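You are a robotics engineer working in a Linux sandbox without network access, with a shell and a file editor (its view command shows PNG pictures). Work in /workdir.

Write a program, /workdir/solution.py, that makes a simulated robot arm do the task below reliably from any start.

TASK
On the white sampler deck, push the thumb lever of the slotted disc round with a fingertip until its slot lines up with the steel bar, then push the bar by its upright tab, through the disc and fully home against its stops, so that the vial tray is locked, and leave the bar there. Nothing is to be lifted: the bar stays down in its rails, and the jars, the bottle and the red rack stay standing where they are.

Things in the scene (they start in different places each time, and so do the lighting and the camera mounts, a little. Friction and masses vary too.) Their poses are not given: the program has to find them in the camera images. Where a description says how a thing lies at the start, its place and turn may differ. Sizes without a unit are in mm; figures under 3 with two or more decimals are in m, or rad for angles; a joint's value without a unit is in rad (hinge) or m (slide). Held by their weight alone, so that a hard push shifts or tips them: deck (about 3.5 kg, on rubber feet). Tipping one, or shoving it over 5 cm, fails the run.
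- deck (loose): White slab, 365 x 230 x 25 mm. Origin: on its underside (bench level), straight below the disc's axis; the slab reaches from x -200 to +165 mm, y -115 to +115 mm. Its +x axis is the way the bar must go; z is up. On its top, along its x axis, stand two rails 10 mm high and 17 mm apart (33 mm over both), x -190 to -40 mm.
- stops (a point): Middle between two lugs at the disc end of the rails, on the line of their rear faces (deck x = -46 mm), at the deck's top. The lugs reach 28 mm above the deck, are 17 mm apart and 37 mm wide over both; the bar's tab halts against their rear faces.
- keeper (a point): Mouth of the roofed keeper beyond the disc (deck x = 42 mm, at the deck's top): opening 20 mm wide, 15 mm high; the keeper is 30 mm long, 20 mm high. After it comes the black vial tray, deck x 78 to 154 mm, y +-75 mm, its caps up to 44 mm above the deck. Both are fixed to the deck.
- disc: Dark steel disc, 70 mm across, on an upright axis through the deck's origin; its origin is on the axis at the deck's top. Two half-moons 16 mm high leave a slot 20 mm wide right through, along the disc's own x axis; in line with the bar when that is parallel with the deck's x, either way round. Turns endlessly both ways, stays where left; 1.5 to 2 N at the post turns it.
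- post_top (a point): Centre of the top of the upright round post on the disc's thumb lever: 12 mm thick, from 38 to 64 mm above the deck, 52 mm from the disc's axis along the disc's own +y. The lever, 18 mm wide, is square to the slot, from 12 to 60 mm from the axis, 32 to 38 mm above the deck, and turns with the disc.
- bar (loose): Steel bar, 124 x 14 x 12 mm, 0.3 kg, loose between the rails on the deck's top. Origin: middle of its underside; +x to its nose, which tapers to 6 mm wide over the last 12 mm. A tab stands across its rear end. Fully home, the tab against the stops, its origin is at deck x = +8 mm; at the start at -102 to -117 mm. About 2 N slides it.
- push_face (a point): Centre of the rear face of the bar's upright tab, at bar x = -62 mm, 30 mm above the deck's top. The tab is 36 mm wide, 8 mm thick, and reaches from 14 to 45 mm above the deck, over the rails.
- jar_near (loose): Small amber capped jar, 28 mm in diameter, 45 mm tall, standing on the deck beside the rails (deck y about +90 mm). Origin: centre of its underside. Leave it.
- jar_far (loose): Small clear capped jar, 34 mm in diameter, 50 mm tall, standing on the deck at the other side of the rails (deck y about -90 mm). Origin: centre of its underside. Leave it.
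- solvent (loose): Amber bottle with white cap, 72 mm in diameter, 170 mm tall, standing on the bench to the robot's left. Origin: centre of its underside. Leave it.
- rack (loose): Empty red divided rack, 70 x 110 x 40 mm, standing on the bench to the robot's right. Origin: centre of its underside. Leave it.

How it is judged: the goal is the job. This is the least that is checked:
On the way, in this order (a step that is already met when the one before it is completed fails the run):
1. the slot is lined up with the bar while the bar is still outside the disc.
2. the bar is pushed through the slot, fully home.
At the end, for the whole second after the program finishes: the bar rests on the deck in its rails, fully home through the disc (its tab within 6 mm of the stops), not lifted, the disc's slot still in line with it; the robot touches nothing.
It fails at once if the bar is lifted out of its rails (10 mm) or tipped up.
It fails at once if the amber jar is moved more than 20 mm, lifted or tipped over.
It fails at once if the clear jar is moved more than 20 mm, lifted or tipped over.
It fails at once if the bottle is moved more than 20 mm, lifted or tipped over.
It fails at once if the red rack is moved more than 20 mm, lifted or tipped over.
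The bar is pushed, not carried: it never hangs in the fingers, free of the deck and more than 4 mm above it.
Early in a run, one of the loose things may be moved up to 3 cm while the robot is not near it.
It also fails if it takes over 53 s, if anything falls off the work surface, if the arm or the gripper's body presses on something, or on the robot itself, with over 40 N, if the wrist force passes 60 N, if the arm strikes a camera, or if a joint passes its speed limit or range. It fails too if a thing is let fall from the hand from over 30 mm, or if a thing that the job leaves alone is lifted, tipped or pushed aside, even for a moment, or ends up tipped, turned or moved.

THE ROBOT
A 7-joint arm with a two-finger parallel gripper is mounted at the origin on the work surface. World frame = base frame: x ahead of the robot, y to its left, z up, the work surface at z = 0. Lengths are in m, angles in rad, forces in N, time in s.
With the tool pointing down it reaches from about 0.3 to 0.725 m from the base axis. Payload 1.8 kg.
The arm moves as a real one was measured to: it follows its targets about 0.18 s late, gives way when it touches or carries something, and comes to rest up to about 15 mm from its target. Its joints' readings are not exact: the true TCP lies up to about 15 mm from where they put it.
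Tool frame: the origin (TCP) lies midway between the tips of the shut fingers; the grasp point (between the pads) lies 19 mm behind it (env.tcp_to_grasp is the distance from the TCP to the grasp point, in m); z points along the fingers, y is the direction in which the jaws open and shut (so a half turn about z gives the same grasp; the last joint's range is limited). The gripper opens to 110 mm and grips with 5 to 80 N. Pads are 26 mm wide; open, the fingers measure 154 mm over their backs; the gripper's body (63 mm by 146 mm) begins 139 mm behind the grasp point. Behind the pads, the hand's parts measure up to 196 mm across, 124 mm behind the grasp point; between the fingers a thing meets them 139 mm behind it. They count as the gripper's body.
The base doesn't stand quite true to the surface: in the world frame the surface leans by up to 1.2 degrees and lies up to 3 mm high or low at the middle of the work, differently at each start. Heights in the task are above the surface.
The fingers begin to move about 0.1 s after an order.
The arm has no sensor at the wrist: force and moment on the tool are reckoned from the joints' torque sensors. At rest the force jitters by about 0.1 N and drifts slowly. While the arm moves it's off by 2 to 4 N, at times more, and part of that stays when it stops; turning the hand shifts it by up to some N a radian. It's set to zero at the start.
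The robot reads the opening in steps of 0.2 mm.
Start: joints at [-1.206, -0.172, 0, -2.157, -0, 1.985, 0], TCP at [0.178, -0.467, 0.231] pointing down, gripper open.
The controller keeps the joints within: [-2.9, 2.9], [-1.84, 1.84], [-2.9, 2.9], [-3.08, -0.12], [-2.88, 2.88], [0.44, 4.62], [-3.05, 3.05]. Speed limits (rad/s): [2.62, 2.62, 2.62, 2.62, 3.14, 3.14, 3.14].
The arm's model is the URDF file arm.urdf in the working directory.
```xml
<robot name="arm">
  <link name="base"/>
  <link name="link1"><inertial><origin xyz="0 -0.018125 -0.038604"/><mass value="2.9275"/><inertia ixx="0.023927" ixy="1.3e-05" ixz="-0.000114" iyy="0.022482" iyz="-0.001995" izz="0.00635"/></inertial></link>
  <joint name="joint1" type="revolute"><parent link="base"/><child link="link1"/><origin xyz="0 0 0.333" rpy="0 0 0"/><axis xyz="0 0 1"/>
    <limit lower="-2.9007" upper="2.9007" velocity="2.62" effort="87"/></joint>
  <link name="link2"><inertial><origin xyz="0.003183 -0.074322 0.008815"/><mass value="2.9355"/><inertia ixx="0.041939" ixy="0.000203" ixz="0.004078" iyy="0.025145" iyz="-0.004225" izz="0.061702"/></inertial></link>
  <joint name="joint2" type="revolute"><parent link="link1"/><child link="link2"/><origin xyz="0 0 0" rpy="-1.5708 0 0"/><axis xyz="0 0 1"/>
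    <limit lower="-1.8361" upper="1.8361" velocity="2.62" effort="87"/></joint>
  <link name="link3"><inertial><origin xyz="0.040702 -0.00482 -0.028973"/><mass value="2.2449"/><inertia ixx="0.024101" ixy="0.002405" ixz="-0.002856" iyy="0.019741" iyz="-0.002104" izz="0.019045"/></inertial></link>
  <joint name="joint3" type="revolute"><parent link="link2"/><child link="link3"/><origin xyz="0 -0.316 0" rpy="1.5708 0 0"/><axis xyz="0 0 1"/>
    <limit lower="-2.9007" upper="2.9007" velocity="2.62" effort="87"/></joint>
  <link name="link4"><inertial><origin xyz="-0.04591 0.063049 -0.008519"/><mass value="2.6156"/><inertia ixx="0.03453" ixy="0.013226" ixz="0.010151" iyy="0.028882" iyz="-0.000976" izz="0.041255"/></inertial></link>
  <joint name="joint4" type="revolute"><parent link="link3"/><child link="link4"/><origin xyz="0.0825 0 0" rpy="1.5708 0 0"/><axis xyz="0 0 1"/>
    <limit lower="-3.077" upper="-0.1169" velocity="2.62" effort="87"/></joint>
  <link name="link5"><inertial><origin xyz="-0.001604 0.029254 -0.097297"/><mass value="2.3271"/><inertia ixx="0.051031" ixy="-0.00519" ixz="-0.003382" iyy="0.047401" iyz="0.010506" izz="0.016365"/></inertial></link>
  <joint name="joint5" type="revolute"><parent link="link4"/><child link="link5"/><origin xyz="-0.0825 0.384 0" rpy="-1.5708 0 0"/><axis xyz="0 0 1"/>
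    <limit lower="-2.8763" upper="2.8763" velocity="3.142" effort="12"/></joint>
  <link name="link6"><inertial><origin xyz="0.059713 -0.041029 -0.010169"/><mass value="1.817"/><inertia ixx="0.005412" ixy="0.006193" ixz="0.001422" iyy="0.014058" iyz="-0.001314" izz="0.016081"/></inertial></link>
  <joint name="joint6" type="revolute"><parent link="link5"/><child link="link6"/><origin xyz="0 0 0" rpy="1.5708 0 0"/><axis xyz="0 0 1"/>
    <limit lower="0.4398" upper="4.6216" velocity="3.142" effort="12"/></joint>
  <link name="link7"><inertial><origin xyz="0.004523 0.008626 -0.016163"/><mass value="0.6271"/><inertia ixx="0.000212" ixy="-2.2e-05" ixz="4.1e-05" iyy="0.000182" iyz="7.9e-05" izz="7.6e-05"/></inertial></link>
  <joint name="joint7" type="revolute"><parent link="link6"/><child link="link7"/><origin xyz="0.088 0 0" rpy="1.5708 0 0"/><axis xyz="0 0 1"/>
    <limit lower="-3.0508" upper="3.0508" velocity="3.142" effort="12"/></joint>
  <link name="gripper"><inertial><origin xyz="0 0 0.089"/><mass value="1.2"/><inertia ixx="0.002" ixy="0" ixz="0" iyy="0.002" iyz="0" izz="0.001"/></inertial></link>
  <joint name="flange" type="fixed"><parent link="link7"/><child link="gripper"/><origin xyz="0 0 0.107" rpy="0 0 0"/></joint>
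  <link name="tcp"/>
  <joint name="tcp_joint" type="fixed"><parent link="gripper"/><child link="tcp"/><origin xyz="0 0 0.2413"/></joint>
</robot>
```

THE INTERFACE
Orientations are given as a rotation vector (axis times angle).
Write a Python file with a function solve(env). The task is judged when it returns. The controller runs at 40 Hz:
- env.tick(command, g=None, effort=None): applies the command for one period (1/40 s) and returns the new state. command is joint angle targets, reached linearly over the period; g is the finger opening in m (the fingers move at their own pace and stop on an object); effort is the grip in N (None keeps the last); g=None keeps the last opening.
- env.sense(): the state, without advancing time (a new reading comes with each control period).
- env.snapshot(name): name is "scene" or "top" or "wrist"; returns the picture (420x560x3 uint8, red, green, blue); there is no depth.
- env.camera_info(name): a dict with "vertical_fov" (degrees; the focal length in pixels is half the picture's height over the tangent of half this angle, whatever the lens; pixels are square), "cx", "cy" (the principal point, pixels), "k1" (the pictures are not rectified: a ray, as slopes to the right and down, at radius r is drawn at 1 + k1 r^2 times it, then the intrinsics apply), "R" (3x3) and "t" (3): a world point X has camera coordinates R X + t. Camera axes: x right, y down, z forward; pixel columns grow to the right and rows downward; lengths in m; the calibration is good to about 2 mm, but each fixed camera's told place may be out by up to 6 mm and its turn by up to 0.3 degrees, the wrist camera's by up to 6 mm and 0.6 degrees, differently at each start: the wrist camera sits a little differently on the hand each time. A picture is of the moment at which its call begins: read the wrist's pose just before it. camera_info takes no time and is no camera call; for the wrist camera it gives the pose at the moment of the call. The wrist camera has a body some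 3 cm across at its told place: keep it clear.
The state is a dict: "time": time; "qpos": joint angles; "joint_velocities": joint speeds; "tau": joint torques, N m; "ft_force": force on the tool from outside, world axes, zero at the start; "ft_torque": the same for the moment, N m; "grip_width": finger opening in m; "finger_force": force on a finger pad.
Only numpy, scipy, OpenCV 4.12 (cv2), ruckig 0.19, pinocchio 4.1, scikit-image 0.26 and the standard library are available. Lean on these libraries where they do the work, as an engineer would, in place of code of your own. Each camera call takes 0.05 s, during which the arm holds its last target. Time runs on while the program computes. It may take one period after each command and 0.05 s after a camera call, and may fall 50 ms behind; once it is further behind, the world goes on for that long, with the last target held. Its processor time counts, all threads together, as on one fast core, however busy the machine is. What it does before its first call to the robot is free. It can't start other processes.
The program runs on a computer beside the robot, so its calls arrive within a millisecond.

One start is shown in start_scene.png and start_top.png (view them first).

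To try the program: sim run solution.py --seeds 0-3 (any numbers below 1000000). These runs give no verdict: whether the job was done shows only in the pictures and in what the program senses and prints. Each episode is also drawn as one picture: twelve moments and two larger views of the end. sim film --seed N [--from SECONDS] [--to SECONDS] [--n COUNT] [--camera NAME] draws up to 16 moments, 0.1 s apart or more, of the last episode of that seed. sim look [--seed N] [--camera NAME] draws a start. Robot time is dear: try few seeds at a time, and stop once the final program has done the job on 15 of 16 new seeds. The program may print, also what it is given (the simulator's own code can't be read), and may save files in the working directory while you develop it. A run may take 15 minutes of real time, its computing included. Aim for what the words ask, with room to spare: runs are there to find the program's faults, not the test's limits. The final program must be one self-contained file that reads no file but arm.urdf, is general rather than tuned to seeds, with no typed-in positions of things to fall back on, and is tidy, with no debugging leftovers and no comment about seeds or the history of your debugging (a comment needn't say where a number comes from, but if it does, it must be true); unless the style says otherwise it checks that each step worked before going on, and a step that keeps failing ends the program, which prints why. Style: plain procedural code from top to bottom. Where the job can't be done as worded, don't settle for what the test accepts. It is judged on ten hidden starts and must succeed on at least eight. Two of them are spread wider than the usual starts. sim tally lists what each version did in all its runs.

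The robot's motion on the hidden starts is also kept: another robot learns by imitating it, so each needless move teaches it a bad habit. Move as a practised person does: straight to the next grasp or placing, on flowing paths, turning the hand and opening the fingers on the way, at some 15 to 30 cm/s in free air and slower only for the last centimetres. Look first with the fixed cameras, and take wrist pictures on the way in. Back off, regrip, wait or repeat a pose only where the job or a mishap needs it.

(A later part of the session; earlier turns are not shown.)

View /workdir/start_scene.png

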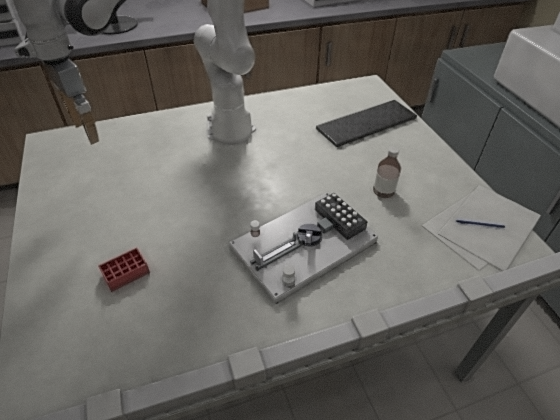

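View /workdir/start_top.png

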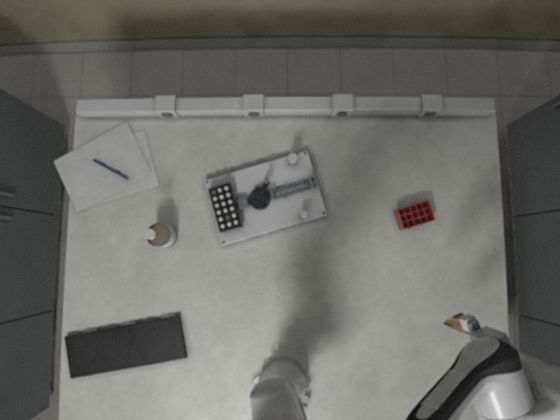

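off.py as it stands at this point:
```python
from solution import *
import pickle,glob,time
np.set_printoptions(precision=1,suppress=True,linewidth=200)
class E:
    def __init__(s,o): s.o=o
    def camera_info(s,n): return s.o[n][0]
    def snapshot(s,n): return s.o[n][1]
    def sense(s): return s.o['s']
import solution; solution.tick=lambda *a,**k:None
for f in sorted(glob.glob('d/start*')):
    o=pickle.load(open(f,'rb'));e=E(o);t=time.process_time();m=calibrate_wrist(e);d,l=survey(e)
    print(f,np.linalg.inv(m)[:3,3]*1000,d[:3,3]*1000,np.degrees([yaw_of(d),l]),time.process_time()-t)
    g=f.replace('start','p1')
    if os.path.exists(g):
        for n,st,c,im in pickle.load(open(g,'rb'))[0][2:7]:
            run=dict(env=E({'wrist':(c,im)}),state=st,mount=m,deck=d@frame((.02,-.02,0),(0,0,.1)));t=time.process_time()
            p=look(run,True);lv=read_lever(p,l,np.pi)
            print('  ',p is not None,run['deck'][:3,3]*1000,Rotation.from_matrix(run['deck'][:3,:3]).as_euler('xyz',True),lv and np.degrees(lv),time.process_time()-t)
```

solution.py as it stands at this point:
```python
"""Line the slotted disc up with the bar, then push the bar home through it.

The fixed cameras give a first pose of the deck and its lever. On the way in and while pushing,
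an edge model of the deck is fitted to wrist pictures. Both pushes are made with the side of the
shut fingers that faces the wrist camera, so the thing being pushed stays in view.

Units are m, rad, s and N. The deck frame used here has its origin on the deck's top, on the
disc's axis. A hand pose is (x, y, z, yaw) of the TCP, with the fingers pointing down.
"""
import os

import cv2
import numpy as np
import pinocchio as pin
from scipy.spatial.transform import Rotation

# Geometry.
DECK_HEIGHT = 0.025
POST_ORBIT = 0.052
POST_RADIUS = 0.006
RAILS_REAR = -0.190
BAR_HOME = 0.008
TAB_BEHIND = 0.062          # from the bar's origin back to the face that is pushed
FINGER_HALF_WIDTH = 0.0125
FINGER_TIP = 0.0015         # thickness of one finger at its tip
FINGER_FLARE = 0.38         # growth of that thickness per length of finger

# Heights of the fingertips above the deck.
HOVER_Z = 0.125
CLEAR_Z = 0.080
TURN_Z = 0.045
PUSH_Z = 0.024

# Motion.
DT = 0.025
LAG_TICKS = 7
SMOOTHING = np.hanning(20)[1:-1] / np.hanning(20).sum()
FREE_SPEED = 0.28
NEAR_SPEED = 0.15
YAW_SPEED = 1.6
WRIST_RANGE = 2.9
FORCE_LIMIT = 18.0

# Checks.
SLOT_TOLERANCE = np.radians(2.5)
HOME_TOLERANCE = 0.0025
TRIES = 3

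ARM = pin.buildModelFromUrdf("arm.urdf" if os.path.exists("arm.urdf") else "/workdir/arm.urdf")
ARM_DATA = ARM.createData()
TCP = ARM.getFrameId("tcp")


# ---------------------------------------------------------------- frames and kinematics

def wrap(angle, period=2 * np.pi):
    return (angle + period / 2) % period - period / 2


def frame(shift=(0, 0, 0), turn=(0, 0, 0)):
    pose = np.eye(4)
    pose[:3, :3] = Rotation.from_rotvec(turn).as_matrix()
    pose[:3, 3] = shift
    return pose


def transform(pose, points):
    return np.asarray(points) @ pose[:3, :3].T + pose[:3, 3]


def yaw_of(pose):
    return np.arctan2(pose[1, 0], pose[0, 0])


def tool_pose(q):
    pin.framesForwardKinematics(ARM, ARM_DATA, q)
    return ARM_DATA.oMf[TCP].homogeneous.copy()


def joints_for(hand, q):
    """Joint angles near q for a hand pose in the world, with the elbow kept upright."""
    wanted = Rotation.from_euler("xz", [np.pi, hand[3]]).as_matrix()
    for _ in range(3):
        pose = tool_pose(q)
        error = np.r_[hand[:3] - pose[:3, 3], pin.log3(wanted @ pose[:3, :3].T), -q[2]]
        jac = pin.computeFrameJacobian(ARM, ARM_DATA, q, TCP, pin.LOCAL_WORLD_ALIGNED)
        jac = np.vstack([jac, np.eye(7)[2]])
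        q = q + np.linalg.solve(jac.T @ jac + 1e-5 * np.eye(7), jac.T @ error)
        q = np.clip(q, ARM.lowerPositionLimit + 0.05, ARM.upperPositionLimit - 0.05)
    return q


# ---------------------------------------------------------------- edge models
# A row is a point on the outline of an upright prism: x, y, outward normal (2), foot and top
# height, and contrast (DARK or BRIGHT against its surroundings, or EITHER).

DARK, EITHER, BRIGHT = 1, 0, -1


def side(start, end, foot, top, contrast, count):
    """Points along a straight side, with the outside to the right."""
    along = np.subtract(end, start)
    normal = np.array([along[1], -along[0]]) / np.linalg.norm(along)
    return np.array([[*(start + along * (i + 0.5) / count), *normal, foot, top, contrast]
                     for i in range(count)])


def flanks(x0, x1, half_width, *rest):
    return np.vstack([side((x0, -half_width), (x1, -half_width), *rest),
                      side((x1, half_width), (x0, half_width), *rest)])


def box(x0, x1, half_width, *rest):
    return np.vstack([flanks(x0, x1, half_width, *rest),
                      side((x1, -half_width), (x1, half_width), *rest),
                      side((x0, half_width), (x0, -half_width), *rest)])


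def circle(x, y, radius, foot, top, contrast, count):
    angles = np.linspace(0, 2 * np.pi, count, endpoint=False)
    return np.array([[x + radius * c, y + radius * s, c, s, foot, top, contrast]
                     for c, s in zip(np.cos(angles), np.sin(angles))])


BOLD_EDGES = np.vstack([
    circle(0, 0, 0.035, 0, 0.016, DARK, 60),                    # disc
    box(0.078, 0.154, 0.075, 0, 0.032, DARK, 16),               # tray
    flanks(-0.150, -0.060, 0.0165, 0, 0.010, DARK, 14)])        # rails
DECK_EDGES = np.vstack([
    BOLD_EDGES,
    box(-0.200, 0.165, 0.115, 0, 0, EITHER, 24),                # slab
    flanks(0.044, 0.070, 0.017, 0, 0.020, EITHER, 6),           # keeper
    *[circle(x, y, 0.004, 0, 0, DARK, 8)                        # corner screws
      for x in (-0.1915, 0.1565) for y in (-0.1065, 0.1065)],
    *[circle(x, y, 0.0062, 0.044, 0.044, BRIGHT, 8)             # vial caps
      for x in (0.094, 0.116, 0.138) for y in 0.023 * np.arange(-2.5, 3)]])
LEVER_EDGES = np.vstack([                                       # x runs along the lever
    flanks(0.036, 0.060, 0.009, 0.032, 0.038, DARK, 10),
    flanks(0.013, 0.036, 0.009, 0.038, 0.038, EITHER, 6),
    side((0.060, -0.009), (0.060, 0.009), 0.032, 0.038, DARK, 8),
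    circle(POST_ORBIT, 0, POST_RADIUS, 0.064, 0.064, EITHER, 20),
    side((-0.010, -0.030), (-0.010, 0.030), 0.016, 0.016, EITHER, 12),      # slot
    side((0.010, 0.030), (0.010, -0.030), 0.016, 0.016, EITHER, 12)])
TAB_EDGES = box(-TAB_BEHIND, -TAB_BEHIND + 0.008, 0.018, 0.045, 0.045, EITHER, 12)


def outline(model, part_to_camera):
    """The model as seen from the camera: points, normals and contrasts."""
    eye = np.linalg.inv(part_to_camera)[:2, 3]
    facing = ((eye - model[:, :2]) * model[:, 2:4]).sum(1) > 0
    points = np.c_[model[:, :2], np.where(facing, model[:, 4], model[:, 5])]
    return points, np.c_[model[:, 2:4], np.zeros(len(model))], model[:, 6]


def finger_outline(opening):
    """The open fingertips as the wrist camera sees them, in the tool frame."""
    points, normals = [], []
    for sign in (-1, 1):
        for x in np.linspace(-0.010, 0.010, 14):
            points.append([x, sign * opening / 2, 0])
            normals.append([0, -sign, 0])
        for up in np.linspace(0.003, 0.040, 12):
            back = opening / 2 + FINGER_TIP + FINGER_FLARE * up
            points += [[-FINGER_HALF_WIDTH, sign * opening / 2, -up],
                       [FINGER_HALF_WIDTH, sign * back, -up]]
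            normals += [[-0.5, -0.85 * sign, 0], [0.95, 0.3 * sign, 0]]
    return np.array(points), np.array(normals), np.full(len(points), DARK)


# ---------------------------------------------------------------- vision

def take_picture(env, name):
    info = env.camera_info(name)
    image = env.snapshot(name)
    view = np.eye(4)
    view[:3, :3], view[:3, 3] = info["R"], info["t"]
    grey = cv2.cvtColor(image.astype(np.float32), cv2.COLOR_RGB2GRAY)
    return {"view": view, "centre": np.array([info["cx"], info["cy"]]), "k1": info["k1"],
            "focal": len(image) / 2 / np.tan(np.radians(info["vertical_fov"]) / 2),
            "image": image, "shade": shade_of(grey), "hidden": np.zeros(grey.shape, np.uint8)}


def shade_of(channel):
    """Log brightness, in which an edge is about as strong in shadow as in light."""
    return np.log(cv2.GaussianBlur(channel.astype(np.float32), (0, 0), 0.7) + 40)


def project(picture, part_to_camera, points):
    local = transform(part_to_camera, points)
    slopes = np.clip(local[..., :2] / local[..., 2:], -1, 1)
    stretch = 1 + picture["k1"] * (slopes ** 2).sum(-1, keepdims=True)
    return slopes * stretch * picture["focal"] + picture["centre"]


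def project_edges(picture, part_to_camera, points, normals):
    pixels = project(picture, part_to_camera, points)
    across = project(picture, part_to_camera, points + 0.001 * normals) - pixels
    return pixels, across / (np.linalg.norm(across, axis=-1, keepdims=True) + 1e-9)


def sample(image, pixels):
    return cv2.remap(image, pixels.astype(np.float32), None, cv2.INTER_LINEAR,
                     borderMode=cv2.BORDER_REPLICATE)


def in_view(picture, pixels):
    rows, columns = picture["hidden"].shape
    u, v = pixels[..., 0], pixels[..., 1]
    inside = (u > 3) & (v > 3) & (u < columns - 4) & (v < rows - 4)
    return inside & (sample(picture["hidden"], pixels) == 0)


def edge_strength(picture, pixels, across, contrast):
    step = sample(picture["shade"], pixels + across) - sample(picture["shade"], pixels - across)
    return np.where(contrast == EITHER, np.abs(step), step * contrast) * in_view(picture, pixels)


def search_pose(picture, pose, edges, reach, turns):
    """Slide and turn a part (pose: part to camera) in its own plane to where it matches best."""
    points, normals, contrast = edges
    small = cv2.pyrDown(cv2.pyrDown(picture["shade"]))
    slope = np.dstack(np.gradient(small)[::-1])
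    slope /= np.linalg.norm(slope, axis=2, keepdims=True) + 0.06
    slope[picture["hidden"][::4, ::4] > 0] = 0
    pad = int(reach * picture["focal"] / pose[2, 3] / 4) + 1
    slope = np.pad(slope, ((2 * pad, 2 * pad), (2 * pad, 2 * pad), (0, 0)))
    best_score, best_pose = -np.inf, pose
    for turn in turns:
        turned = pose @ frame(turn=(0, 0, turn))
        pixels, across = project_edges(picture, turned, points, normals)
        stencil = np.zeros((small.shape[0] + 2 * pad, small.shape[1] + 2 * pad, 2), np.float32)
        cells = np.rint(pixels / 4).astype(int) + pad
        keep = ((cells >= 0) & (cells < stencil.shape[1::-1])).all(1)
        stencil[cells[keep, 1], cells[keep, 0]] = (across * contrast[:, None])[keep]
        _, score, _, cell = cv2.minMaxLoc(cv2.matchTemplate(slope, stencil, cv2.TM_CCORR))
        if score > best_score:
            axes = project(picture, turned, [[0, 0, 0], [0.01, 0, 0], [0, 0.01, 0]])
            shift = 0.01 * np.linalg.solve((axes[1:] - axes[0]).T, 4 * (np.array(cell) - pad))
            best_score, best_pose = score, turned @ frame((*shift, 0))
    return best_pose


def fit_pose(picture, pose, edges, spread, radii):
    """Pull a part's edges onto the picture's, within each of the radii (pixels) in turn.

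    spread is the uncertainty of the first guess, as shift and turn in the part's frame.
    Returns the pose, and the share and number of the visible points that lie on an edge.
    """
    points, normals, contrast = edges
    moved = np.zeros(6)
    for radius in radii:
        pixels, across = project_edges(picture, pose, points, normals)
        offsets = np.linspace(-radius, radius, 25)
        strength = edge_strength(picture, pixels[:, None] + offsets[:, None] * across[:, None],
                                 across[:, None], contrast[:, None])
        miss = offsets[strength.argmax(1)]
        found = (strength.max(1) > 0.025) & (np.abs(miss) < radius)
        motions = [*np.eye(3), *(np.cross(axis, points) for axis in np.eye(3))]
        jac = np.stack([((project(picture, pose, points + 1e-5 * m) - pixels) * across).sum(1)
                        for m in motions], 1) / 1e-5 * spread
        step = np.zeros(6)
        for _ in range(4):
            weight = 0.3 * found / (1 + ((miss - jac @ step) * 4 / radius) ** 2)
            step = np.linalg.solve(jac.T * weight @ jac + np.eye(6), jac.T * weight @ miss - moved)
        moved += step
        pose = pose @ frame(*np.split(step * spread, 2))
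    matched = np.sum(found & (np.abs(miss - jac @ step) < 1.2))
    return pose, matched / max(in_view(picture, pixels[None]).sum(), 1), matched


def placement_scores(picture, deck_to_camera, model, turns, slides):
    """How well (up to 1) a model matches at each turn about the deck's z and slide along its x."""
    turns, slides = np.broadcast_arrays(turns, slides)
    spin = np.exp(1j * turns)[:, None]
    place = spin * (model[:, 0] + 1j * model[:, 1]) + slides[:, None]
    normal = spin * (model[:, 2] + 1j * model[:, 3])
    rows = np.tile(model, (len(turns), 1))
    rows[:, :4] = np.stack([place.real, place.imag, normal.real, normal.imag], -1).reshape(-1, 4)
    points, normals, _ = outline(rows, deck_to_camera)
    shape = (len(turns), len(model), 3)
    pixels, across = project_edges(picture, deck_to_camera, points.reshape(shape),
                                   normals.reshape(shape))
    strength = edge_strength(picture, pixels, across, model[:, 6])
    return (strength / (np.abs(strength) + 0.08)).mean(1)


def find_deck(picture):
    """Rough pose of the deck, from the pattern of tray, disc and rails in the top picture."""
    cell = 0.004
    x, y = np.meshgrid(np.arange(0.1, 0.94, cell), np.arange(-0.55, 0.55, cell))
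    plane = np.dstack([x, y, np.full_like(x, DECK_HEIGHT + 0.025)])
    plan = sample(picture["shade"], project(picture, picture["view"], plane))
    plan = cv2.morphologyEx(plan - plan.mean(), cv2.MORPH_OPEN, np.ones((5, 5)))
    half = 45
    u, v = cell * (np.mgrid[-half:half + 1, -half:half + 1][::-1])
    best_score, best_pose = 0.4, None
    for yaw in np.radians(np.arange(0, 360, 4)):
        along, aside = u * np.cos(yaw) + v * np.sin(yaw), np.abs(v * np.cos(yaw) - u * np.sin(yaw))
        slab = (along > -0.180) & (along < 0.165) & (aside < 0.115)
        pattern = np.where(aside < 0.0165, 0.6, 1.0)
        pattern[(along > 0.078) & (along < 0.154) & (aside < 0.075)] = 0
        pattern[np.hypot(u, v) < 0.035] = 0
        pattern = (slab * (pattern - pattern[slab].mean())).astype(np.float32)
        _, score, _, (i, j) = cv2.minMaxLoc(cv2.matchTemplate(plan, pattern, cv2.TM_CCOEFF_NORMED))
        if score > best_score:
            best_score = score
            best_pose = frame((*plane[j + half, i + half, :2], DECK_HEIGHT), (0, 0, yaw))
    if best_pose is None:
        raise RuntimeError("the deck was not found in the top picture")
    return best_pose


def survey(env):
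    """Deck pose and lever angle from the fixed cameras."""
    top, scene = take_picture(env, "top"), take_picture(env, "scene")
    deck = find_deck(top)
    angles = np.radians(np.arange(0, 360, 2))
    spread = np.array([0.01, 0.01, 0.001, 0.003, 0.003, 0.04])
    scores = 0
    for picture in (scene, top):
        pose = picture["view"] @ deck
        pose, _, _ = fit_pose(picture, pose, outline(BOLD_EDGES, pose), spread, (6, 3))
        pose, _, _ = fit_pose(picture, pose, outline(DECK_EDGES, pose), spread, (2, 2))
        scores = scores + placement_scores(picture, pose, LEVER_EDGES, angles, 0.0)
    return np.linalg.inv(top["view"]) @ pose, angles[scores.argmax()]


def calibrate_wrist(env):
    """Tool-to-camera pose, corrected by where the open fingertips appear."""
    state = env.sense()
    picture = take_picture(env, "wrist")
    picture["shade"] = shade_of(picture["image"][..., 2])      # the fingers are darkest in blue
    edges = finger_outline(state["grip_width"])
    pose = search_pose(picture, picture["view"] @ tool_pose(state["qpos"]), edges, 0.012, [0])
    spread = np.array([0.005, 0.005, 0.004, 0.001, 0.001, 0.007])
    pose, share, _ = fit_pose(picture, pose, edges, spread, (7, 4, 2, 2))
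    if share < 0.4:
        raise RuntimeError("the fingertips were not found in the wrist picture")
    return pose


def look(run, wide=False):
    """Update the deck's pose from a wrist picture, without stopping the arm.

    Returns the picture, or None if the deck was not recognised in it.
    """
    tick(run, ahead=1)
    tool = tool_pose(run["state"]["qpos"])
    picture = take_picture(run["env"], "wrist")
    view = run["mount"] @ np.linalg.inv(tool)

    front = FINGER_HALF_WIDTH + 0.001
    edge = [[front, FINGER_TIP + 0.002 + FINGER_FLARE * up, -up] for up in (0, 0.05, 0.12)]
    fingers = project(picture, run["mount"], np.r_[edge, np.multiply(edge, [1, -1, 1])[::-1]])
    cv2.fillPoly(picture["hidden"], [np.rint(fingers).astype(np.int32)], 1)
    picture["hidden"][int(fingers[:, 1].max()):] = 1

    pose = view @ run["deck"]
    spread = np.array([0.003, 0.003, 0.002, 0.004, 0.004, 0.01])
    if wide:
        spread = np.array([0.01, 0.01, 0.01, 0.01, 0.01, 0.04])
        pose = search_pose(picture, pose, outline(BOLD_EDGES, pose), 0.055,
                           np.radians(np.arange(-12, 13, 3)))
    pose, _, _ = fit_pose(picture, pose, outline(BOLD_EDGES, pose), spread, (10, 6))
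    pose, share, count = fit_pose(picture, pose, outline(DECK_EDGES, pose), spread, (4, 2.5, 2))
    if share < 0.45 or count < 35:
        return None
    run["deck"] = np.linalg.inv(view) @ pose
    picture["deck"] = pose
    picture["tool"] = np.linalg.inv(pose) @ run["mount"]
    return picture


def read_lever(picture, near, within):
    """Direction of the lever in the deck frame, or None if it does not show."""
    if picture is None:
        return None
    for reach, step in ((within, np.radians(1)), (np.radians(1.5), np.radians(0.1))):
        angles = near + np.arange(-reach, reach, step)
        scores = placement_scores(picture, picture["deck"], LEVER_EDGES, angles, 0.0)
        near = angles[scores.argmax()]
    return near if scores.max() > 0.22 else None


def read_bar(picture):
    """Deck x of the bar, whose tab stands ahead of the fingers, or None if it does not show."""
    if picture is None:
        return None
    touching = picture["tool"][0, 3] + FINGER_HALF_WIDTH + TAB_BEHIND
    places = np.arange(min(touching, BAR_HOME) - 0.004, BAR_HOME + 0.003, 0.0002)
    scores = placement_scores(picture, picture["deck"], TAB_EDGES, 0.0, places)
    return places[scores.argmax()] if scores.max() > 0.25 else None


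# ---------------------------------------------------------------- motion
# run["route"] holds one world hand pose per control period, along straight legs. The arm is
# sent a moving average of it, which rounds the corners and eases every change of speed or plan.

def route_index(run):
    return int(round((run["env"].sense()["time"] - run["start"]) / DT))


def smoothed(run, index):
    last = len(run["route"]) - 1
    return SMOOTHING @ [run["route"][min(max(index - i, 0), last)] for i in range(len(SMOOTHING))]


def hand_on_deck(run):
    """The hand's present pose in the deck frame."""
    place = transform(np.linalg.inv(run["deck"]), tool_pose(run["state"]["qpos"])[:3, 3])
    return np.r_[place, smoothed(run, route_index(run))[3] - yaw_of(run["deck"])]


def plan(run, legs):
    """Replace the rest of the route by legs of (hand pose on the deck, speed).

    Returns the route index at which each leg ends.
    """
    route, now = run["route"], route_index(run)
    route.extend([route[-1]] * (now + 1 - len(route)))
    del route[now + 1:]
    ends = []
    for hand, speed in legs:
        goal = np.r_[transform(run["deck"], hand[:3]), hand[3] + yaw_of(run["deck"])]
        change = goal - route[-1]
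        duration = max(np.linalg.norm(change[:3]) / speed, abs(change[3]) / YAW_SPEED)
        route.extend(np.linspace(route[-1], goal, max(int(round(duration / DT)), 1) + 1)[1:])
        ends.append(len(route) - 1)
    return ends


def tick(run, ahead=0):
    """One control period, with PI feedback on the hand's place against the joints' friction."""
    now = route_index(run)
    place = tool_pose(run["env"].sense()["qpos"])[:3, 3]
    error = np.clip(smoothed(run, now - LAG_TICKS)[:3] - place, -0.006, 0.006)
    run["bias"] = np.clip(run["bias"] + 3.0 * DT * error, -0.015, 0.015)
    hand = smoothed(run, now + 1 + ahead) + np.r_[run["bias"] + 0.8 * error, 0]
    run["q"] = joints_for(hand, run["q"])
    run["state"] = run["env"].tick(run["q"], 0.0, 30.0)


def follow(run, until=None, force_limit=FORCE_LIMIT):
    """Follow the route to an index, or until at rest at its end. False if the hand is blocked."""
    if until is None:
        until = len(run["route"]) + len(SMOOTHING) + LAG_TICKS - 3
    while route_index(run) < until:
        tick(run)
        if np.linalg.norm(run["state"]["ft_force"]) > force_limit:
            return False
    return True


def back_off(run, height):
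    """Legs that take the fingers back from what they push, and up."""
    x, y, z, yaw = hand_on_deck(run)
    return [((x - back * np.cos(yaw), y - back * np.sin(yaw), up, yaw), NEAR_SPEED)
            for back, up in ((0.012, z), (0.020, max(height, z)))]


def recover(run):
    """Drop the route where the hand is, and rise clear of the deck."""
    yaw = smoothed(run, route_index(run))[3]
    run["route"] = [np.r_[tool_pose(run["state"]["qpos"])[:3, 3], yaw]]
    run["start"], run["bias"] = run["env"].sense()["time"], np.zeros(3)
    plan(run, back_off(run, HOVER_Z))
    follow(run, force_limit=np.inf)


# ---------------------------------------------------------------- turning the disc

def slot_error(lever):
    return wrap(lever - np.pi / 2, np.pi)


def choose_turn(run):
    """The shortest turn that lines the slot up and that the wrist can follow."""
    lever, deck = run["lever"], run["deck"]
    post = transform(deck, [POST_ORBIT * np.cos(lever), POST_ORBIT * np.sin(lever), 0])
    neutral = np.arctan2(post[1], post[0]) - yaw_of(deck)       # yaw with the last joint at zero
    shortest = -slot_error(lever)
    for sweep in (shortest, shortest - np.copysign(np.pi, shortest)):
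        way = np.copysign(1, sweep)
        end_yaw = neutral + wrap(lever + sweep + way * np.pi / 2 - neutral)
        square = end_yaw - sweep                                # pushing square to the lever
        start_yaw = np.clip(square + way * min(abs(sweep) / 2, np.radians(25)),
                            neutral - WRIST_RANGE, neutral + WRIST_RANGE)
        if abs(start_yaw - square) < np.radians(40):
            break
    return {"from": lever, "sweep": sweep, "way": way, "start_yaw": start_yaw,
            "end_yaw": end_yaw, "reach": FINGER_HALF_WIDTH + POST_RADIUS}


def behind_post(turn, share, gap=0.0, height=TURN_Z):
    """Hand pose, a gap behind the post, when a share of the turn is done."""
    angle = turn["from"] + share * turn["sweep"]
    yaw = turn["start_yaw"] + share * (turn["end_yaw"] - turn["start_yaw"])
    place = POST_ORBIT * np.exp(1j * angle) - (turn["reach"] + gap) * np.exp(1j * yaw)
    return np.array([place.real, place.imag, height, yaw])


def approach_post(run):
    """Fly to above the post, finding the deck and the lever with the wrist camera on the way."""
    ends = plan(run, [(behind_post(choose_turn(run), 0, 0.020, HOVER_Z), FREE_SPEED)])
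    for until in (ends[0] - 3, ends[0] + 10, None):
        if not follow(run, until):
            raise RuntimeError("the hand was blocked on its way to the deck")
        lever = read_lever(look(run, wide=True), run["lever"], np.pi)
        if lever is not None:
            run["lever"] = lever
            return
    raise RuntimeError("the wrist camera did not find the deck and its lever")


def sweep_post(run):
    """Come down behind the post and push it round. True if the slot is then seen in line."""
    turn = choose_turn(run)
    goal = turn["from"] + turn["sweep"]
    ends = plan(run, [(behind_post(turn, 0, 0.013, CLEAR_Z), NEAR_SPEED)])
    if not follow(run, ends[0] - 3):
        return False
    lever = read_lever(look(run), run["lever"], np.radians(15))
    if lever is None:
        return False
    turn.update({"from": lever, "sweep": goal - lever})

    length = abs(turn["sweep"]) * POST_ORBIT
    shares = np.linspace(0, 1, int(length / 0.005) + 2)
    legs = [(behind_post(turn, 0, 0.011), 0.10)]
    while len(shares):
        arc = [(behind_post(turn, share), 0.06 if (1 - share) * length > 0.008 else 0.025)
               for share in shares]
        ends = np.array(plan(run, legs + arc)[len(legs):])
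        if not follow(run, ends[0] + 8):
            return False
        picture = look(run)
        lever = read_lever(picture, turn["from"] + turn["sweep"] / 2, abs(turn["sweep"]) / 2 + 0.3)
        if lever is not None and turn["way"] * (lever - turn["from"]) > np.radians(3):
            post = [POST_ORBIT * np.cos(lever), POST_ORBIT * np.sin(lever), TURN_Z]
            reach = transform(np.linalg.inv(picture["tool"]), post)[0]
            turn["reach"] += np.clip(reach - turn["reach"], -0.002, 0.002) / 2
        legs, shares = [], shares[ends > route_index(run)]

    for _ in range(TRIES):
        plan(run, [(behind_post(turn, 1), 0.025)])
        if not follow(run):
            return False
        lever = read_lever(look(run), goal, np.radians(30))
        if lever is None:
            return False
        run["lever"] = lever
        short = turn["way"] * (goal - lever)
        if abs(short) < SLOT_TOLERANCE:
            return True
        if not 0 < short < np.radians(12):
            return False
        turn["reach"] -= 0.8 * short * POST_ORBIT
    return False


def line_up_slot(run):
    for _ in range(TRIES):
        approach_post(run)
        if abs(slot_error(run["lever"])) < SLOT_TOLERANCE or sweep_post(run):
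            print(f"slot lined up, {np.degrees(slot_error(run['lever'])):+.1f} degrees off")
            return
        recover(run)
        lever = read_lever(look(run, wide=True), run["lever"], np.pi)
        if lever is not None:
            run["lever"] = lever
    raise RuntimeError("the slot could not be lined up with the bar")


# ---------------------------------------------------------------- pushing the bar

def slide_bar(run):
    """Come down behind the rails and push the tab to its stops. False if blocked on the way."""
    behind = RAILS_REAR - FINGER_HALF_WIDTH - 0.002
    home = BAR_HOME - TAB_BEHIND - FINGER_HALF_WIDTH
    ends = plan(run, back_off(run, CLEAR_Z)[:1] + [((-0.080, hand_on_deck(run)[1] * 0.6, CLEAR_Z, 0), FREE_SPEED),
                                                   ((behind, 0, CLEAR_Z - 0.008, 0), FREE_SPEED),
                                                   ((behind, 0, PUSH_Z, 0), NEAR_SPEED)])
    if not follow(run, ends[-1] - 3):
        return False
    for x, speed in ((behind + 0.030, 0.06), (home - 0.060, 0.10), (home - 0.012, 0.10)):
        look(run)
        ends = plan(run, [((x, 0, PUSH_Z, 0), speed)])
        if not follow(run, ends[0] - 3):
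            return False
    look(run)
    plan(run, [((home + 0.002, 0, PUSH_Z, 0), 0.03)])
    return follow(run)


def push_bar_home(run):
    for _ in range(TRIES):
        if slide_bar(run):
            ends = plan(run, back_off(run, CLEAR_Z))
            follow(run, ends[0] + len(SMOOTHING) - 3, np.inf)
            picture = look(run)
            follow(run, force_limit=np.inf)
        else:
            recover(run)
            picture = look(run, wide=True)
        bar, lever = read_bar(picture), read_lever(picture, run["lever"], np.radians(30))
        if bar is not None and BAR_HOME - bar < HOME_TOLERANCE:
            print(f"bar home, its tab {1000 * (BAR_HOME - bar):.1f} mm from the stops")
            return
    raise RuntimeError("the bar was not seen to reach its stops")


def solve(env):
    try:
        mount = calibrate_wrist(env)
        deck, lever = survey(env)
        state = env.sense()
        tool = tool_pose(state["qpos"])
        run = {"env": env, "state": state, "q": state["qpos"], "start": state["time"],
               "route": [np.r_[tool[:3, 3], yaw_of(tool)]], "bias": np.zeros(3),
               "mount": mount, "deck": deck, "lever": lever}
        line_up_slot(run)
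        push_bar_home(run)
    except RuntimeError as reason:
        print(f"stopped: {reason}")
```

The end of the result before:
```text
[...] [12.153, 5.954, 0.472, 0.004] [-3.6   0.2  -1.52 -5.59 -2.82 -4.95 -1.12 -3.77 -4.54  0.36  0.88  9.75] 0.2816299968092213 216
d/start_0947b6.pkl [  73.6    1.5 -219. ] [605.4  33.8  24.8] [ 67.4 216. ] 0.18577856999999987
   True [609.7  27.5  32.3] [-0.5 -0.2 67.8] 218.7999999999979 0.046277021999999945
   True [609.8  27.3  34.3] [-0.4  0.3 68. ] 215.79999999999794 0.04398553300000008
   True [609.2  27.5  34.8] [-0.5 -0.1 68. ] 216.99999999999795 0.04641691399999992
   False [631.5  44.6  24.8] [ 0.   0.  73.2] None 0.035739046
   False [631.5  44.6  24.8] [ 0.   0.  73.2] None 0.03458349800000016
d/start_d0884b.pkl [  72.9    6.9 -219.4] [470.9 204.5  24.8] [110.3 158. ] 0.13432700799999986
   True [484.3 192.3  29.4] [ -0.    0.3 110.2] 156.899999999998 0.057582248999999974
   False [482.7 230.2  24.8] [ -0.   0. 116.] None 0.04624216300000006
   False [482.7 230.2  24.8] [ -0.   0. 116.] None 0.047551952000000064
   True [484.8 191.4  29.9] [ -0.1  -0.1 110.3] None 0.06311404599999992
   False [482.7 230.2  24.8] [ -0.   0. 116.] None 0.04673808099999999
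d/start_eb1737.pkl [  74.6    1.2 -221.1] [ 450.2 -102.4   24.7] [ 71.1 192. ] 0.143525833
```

```bash
cd /workdir; sed -i 's/^FINGER_FLARE = 0.38/FINGER_FLARE = 0.47/; s/^FINGER_HALF_WIDTH = 0.0125/FINGER_HALF_WIDTH = 0.0122/' solution.py
cat > viz.py <<'E'
import solution as S, numpy as np, cv2
def draw(im,pic,pose,edges,col,k=1):
    for p in S.project(pic,pose,edges[0]): cv2.circle(im,tuple(np.rint(((p+.5)*k-.5)*16).astype(int).tolist()),12,col,-1,cv2.LINE_AA,4)
def sheet(ims,n,name):
    ims=list(ims)
    while len(ims)%n: ims.append(ims[0]*0)
    cv2.imwrite(name,np.vstack([np.hstack(ims[i:i+n]) for i in range(0,len(ims),n)]))
E
python - <<'E'
import solution as S
from viz import *
fp=S.fit_pose; ims=[]
def f(pic,pose,edges,spread,radii):
    r=fp(pic,pose,edges,spread,radii)
    if radii[0]==10: ims.append(pic['image'][...,::-1].copy()); draw(ims[-1],pic,pose,edges,(0,0,255))
    if radii[0]==4: draw(ims[-1],pic,r[0],edges,(0,255,0)); print(r[1:])
    return r
S.fit_pose=f
exec(open('off.py').read().replace('for f in','for ff in').replace('open(f,','open(ff,').replace('print(f,','print(ff,').replace('g=f.','g=ff.'))
sheet(ims,4,'m.png')
E
```

View /workdir/m.png

```text
d/start_0947b6.pkl [  73.9    1.6 -219. ] [605.4  33.8  24.8] [ 67.4 216. ] 0.12482752200000014
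(np.float64(0.6580188679245284), np.int64(279))
   True [610.   27.4  32.3] [-0.5 -0.2 67.8] 218.7999999999979 0.04649774299999998
(np.float64(0.5915492957746479), np.int64(252))
   True [610.1  27.2  34.3] [-0.4  0.4 68. ] 215.79999999999794 0.04817805200000014
(np.float64(0.6233766233766234), np.int64(240))
   True [609.5  27.3  34.8] [-0.6 -0.1 67.9] 216.79999999999794 0.056435768999999913
(np.float64(0.49693251533742333), np.int64(81))
   True [600.2   7.2  -4.3] [ 0.  -0.1 67.1] 177.99999999999838 0.060460607
(np.float64(0.3741935483870968), np.int64(58))
   False [631.5  44.6  24.8] [ 0.   0.  73.2] None 0.04583457999999996
d/start_d0884b.pkl [  73.1    6.9 -219.4] [470.9 204.5  24.8] [110.3 158. ] 0.13544988000000013
(np.float64(0.6462264150943396), np.int64(274))
   True [484.3 192.5  29.2] [  0.    0.2 110.2] 156.99999999999798 0.048398041
(np.float64(0.27699530516431925), np.int64(118))
   False [482.7 230.2  24.8] [ -0.   0. 116.] None 0.041584005000000035
(np.float64(0.26631853785900783), np.int64(102))
   False [482.7 230.2  24.8] [ -0.   0. 116.] None 0.043446000999999956
(np.float64(0.5804195804195804), np.int64(83))
   True [484.1 192.3  23.9] [ -0.1   0.  109.9] None 0.052301770000000136
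(np.float64(0.3), np.int64(48))
   False [482.7 230.2  24.8] [ -0.   0. 116.] None 0.0443229839999999
d/start_eb1737.pkl [  74.9    1.1 -221.2] [ 450.2 -102.4   24.7] [ 71.1 192. ] 0.12436981400000002
```

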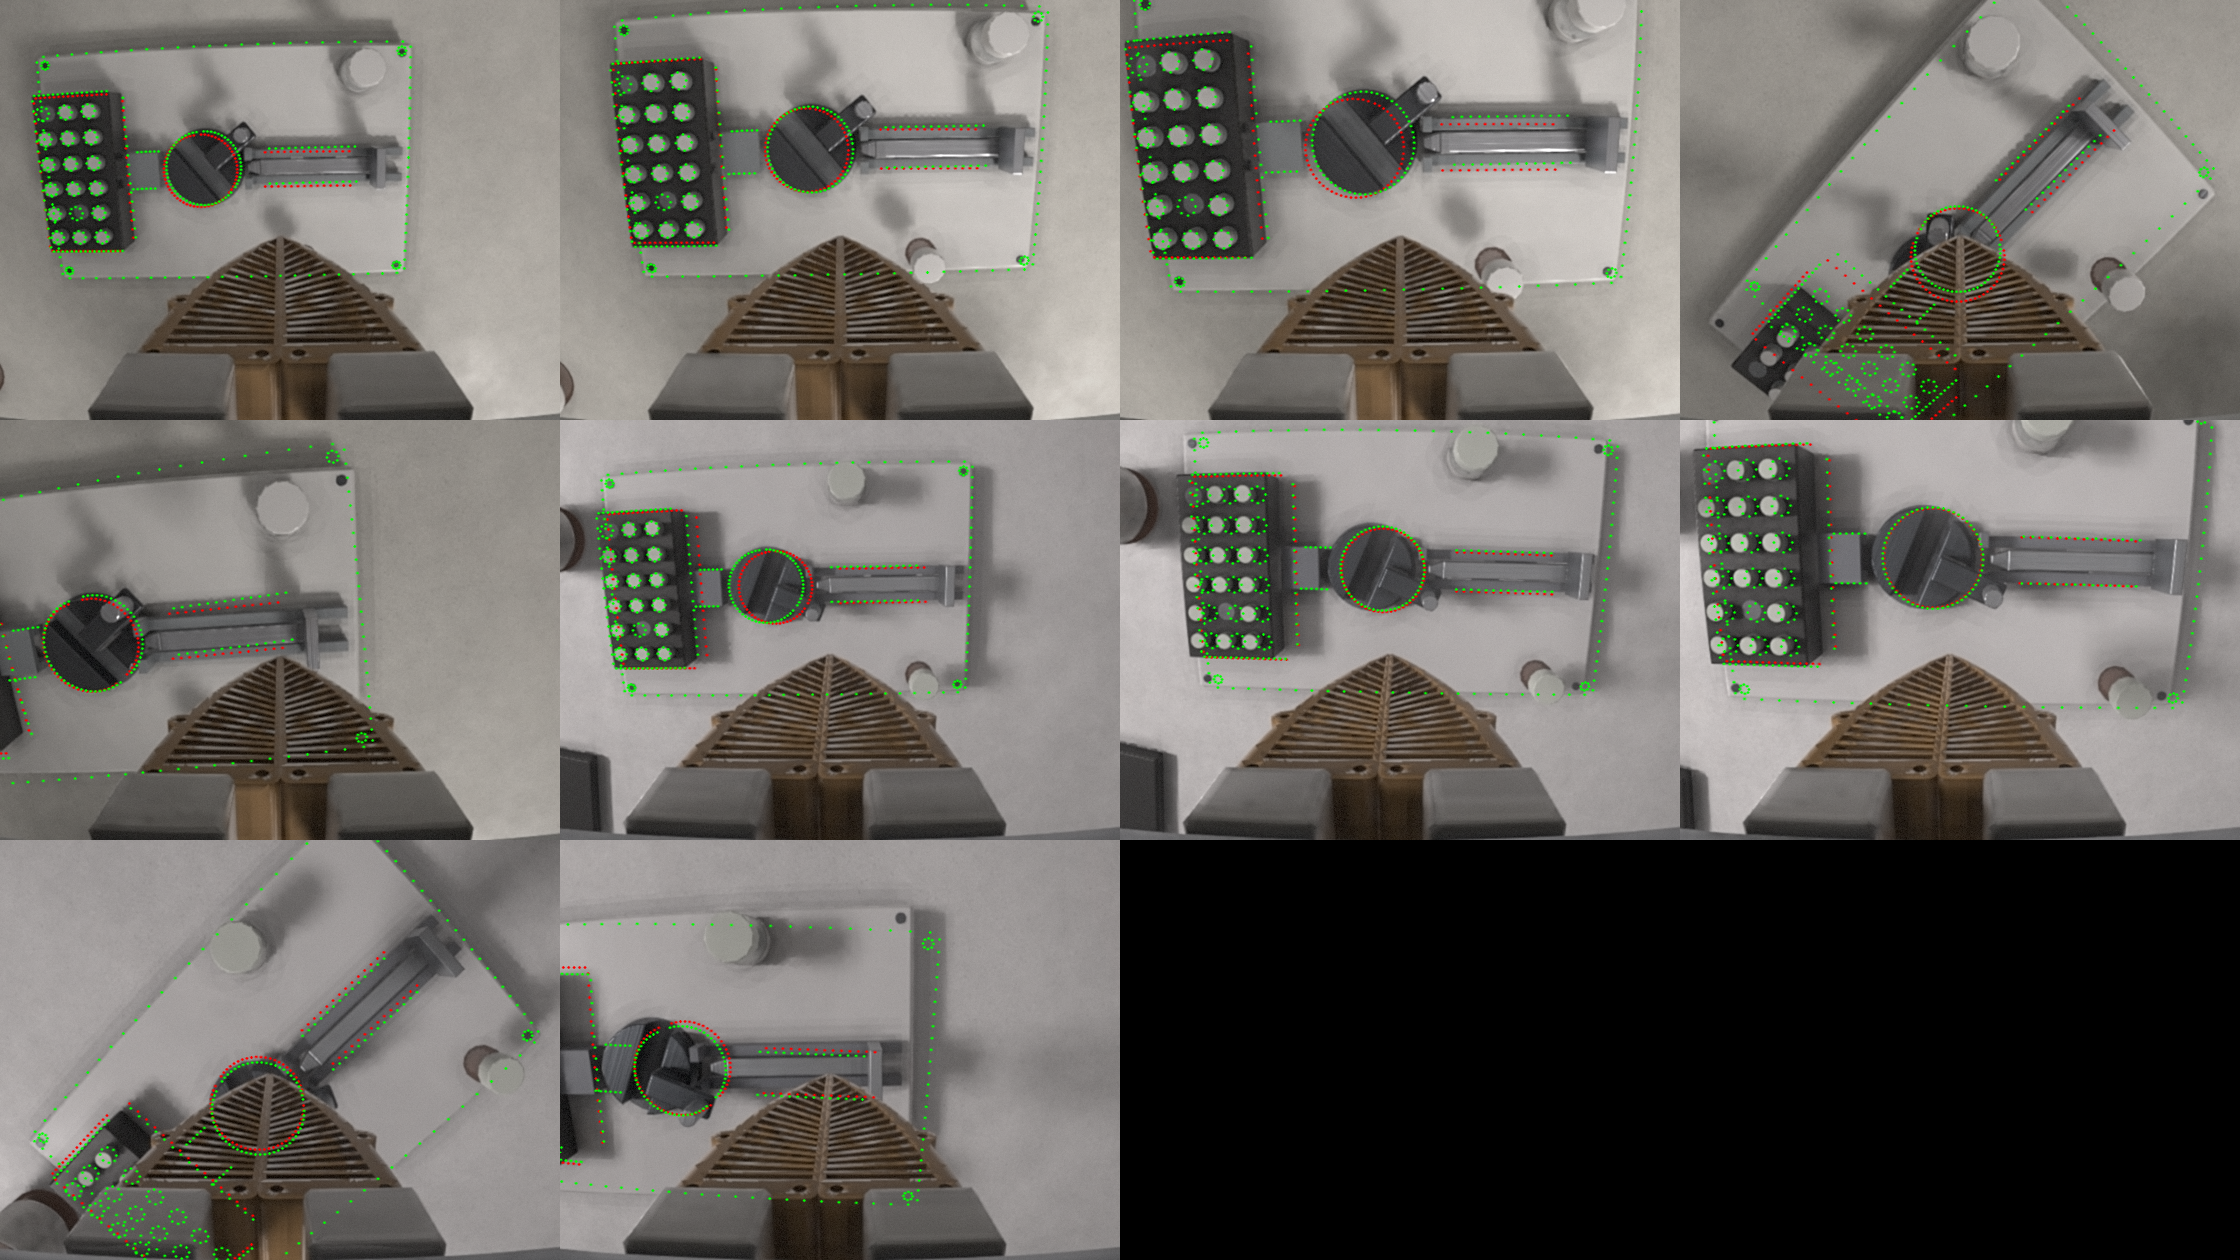

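```bash
cd /workdir; python - <<'E'
s=open('solution.py').read()
a=s.index('def search_pose');b=s.index('def fit_pose')
s=s[:a]+'''def edge_maps(picture):
    """Half-size maps, one under another, of sharp edges nearby in each of twelve directions."""
    shade = picture["shade"]
    sharp = cv2.pyrDown(shade - cv2.GaussianBlur(shade, (0, 0), 3))
    size, angle = cv2.cartToPolar(cv2.Sobel(sharp, -1, 1, 0), cv2.Sobel(sharp, -1, 0, 1))
    size = size / (size + 0.25) * (picture["hidden"][::2, ::2] == 0)
    maps = []
    for k in range(12):
        response = size * np.maximum(4 * np.cos(angle - k * np.pi / 6) - 3, 0)
        maps.append(np.pad(cv2.blur(cv2.dilate(response, None), (3, 3)), 1))
    return np.vstack(maps)


def search_pose(picture, pose, edges, reach, step, turns=(0,), lifts=(0,)):
    """Slide, turn and lift a part (pose: part to camera) to where its edges match best."""
    points, normals, contrast = edges
    if "maps" not in picture:
        picture["maps"] = edge_maps(picture)
    maps = picture["maps"]
    rows = len(maps) // 12
    steps = np.arange(-reach, reach + step / 2, step)
    shifts = np.float32([[x, y, 1] for x in steps for y in steps])
    best_score, best_pose = -np.inf, pose
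    for trial in (pose @ frame((0, 0, lift), (0, 0, turn)) for turn in turns for lift in lifts):
        pixels, across = project_edges(picture, trial, points, normals)
        across[contrast != DARK] *= -1
        layer = np.rint(np.arctan2(across[:, 1], across[:, 0]) * 6 / np.pi) % 12
        rates = [(project(picture, trial, points + d) - project(picture, trial, points - d)) / 0.02
                 for d in 0.01 * np.eye(3)[:2]]
        terms = np.float32([*rates, pixels + 2]) / 2
        u = shifts @ terms[..., 0].copy()
        v = np.clip(shifts @ terms[..., 1].copy(), 0, rows - 1) + np.float32(rows * layer)
        scores = cv2.remap(maps, u, v, cv2.INTER_NEAREST).sum(1)
        if scores.max() > best_score:
            best_score, best_pose = scores.max(), trial @ frame((*shifts[scores.argmax(), :2], 0))
    return best_pose


'''+s[b:]
s=s.replace("edges, 0.012, [0])","edges, 0.012, 0.001)")
a=s.index('    if wide:\n');b=s.index('    if share < 0.45')
s=s[:a]+'''    if wide:
        spread = np.array([0.005, 0.005, 0.005, 0.008, 0.008, 0.02])
        pose = search_pose(picture, pose, outline(BOLD_EDGES, pose), 0.051, 0.003,
                           np.radians(np.arange(-12, 13, 3)))
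        pose = search_pose(picture, pose, outline(DECK_EDGES, pose), 0.008, 0.002,
                           np.radians([-3, -1.5, 0, 1.5, 3]), np.arange(-0.021, 0.022, 0.007))
    pose, share, count = fit_pose(picture, pose, outline(DECK_EDGES, pose), spread, (7, 4, 2.5, 2))
'''+s[b:]
s=s.replace('0.075, 0, 0.032, DARK','0.075, 0, 0.034, DARK').replace('0.044, 0.044, BRIGHT','0.0465, 0.0465, BRIGHT')
s=s.replace('ARM = pin','cv2.setNumThreads(1)\nARM = pin')
open('solution.py','w').write(s)
E
python off.py
cat > hooks.py <<'E'

import pickle,hashlib,time,sys
np.set_printoptions(precision=1,suppress=True,linewidth=200)
REC=dict(looks=[],ticks=[],pics=[])
_tp,_look,_tick,_rl,_rb,_fit,_solve=take_picture,look,tick,read_lever,read_bar,fit_pose,solve
OUT=[]
def take_picture(env,n):
    s=env.sense();c=env.camera_info(n);p=_tp(env,n);REC['pics'].append((n,s,c,p['image']));return p
def fit_pose(*a):
    r=_fit(*a);REC['fit']=r;return r
def look(run,wide=False):
    d=run['deck'];t=time.process_time();p=_look(run,wide);t=time.process_time()-t
    REC['looks'].append(dict(pic=REC['pics'][-1],before=d,after=run['deck'],mount=run['mount'],wide=wide,ok=p is not None,pose=REC['fit'][0]))
    OUT.append(f"\n{REC['pics'][-1][1]['time']:.2f} cpu{t*1000:.0f} {'W' if wide else ''} fit {REC['fit'][1]:.2f} {REC['fit'][2]} d{(np.linalg.inv(d)@run['deck'])[:3,3]*1000} r{Rotation.from_matrix(run['deck'][:3,:3]).as_euler('xyz',True)} tcp{p['tool'][:3,3]*1000 if p else 'FAIL'} F{run['state']['ft_force']}")
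    return p
def tick(run,ahead=0):
    _tick(run,ahead);REC['ticks'].append((run['state'],run['q'],smoothed(run,route_index(run)-LAG_TICKS),run['deck'],run['bias']))
def read_lever(p,*a):
    r=_rl(p,*a);REC['looks'][-1]['lever']=r
    OUT.append(' lever None' if r is None else f" lever {np.degrees(r):.1f} ({placement_scores(p,p['deck'],LEVER_EDGES,np.array([r]),0.)[0]:.2f}) post{1000*transform(np.linalg.inv(p['tool']),[.052*np.cos(r),.052*np.sin(r),.055])[:2]}");return r
def read_bar(p,*a):
    r=_rb(p,*a);REC['looks'][-1]['bar']=r
    OUT.append(' bar None' if r is None else f" bar {r*1000:.1f} ({placement_scores(p,p['deck'],TAB_EDGES,0.,np.array([r]))[0]:.2f})");return r
def solve(env):
    try:_solve(env)
    finally:
        h=hashlib.md5(np.round(REC['pics'][1][2]['t'],4).tobytes()).hexdigest()[:5];print(h,''.join(OUT))
        pickle.dump(REC,open(f'/workdir/d/r_{h}.pkl','wb'))
E
```

```text
d/start_0947b6.pkl [  74.     1.7 -218.9] [605.2  33.6  24.8] [ 67.5 216. ] 0.17151459299999994
   True [609.7  27.1  30.6] [-0.3 -0.3 67.6] 217.09999999999795 0.06688963400000003
   True [609.7  27.8  30.4] [-0.3 -0.5 67.7] 216.89999999999796 0.05059308100000015
   True [609.5  28.   30.8] [-0.4 -0.6 67.8] 217.19999999999794 0.05329275
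   True [606.2  19.6   1.1] [-0.1 -0.  67.4] None 0.04433647300000021
   True [608.2  26.4  31.6] [-0.  -0.1 67.6] 219.6999999999979 0.04292882400000009
d/start_d0884b.pkl [  73.2    6.8 -219.3] [471.  203.9  24.8] [110.3 158. ] 0.14383958399999996
   True [483.9 192.6  26.2] [  0.3   0.  110.2] 156.59999999999798 0.04562846300000012
   True [484.  193.8  27.1] [  0.1   0.  110.3] 156.899999999998 0.05731134800000004
   True [483.7 194.3  27.4] [  0.1  -0.  110.4] 156.59999999999798 0.045457963000000046
   True [483.3 194.2  26.5] [  0.2  -0.1 110.3] None 0.04677616200000023
   True [481.3 191.6  22.6] [  0.   -0.  110.5] 155.59999999999798 0.046923322000000045
d/start_eb1737.pkl [  74.9    1.1 -221.2] [ 450.1 -102.5   24.7] [ 71.2 190. ] 0.13844057600000026
```

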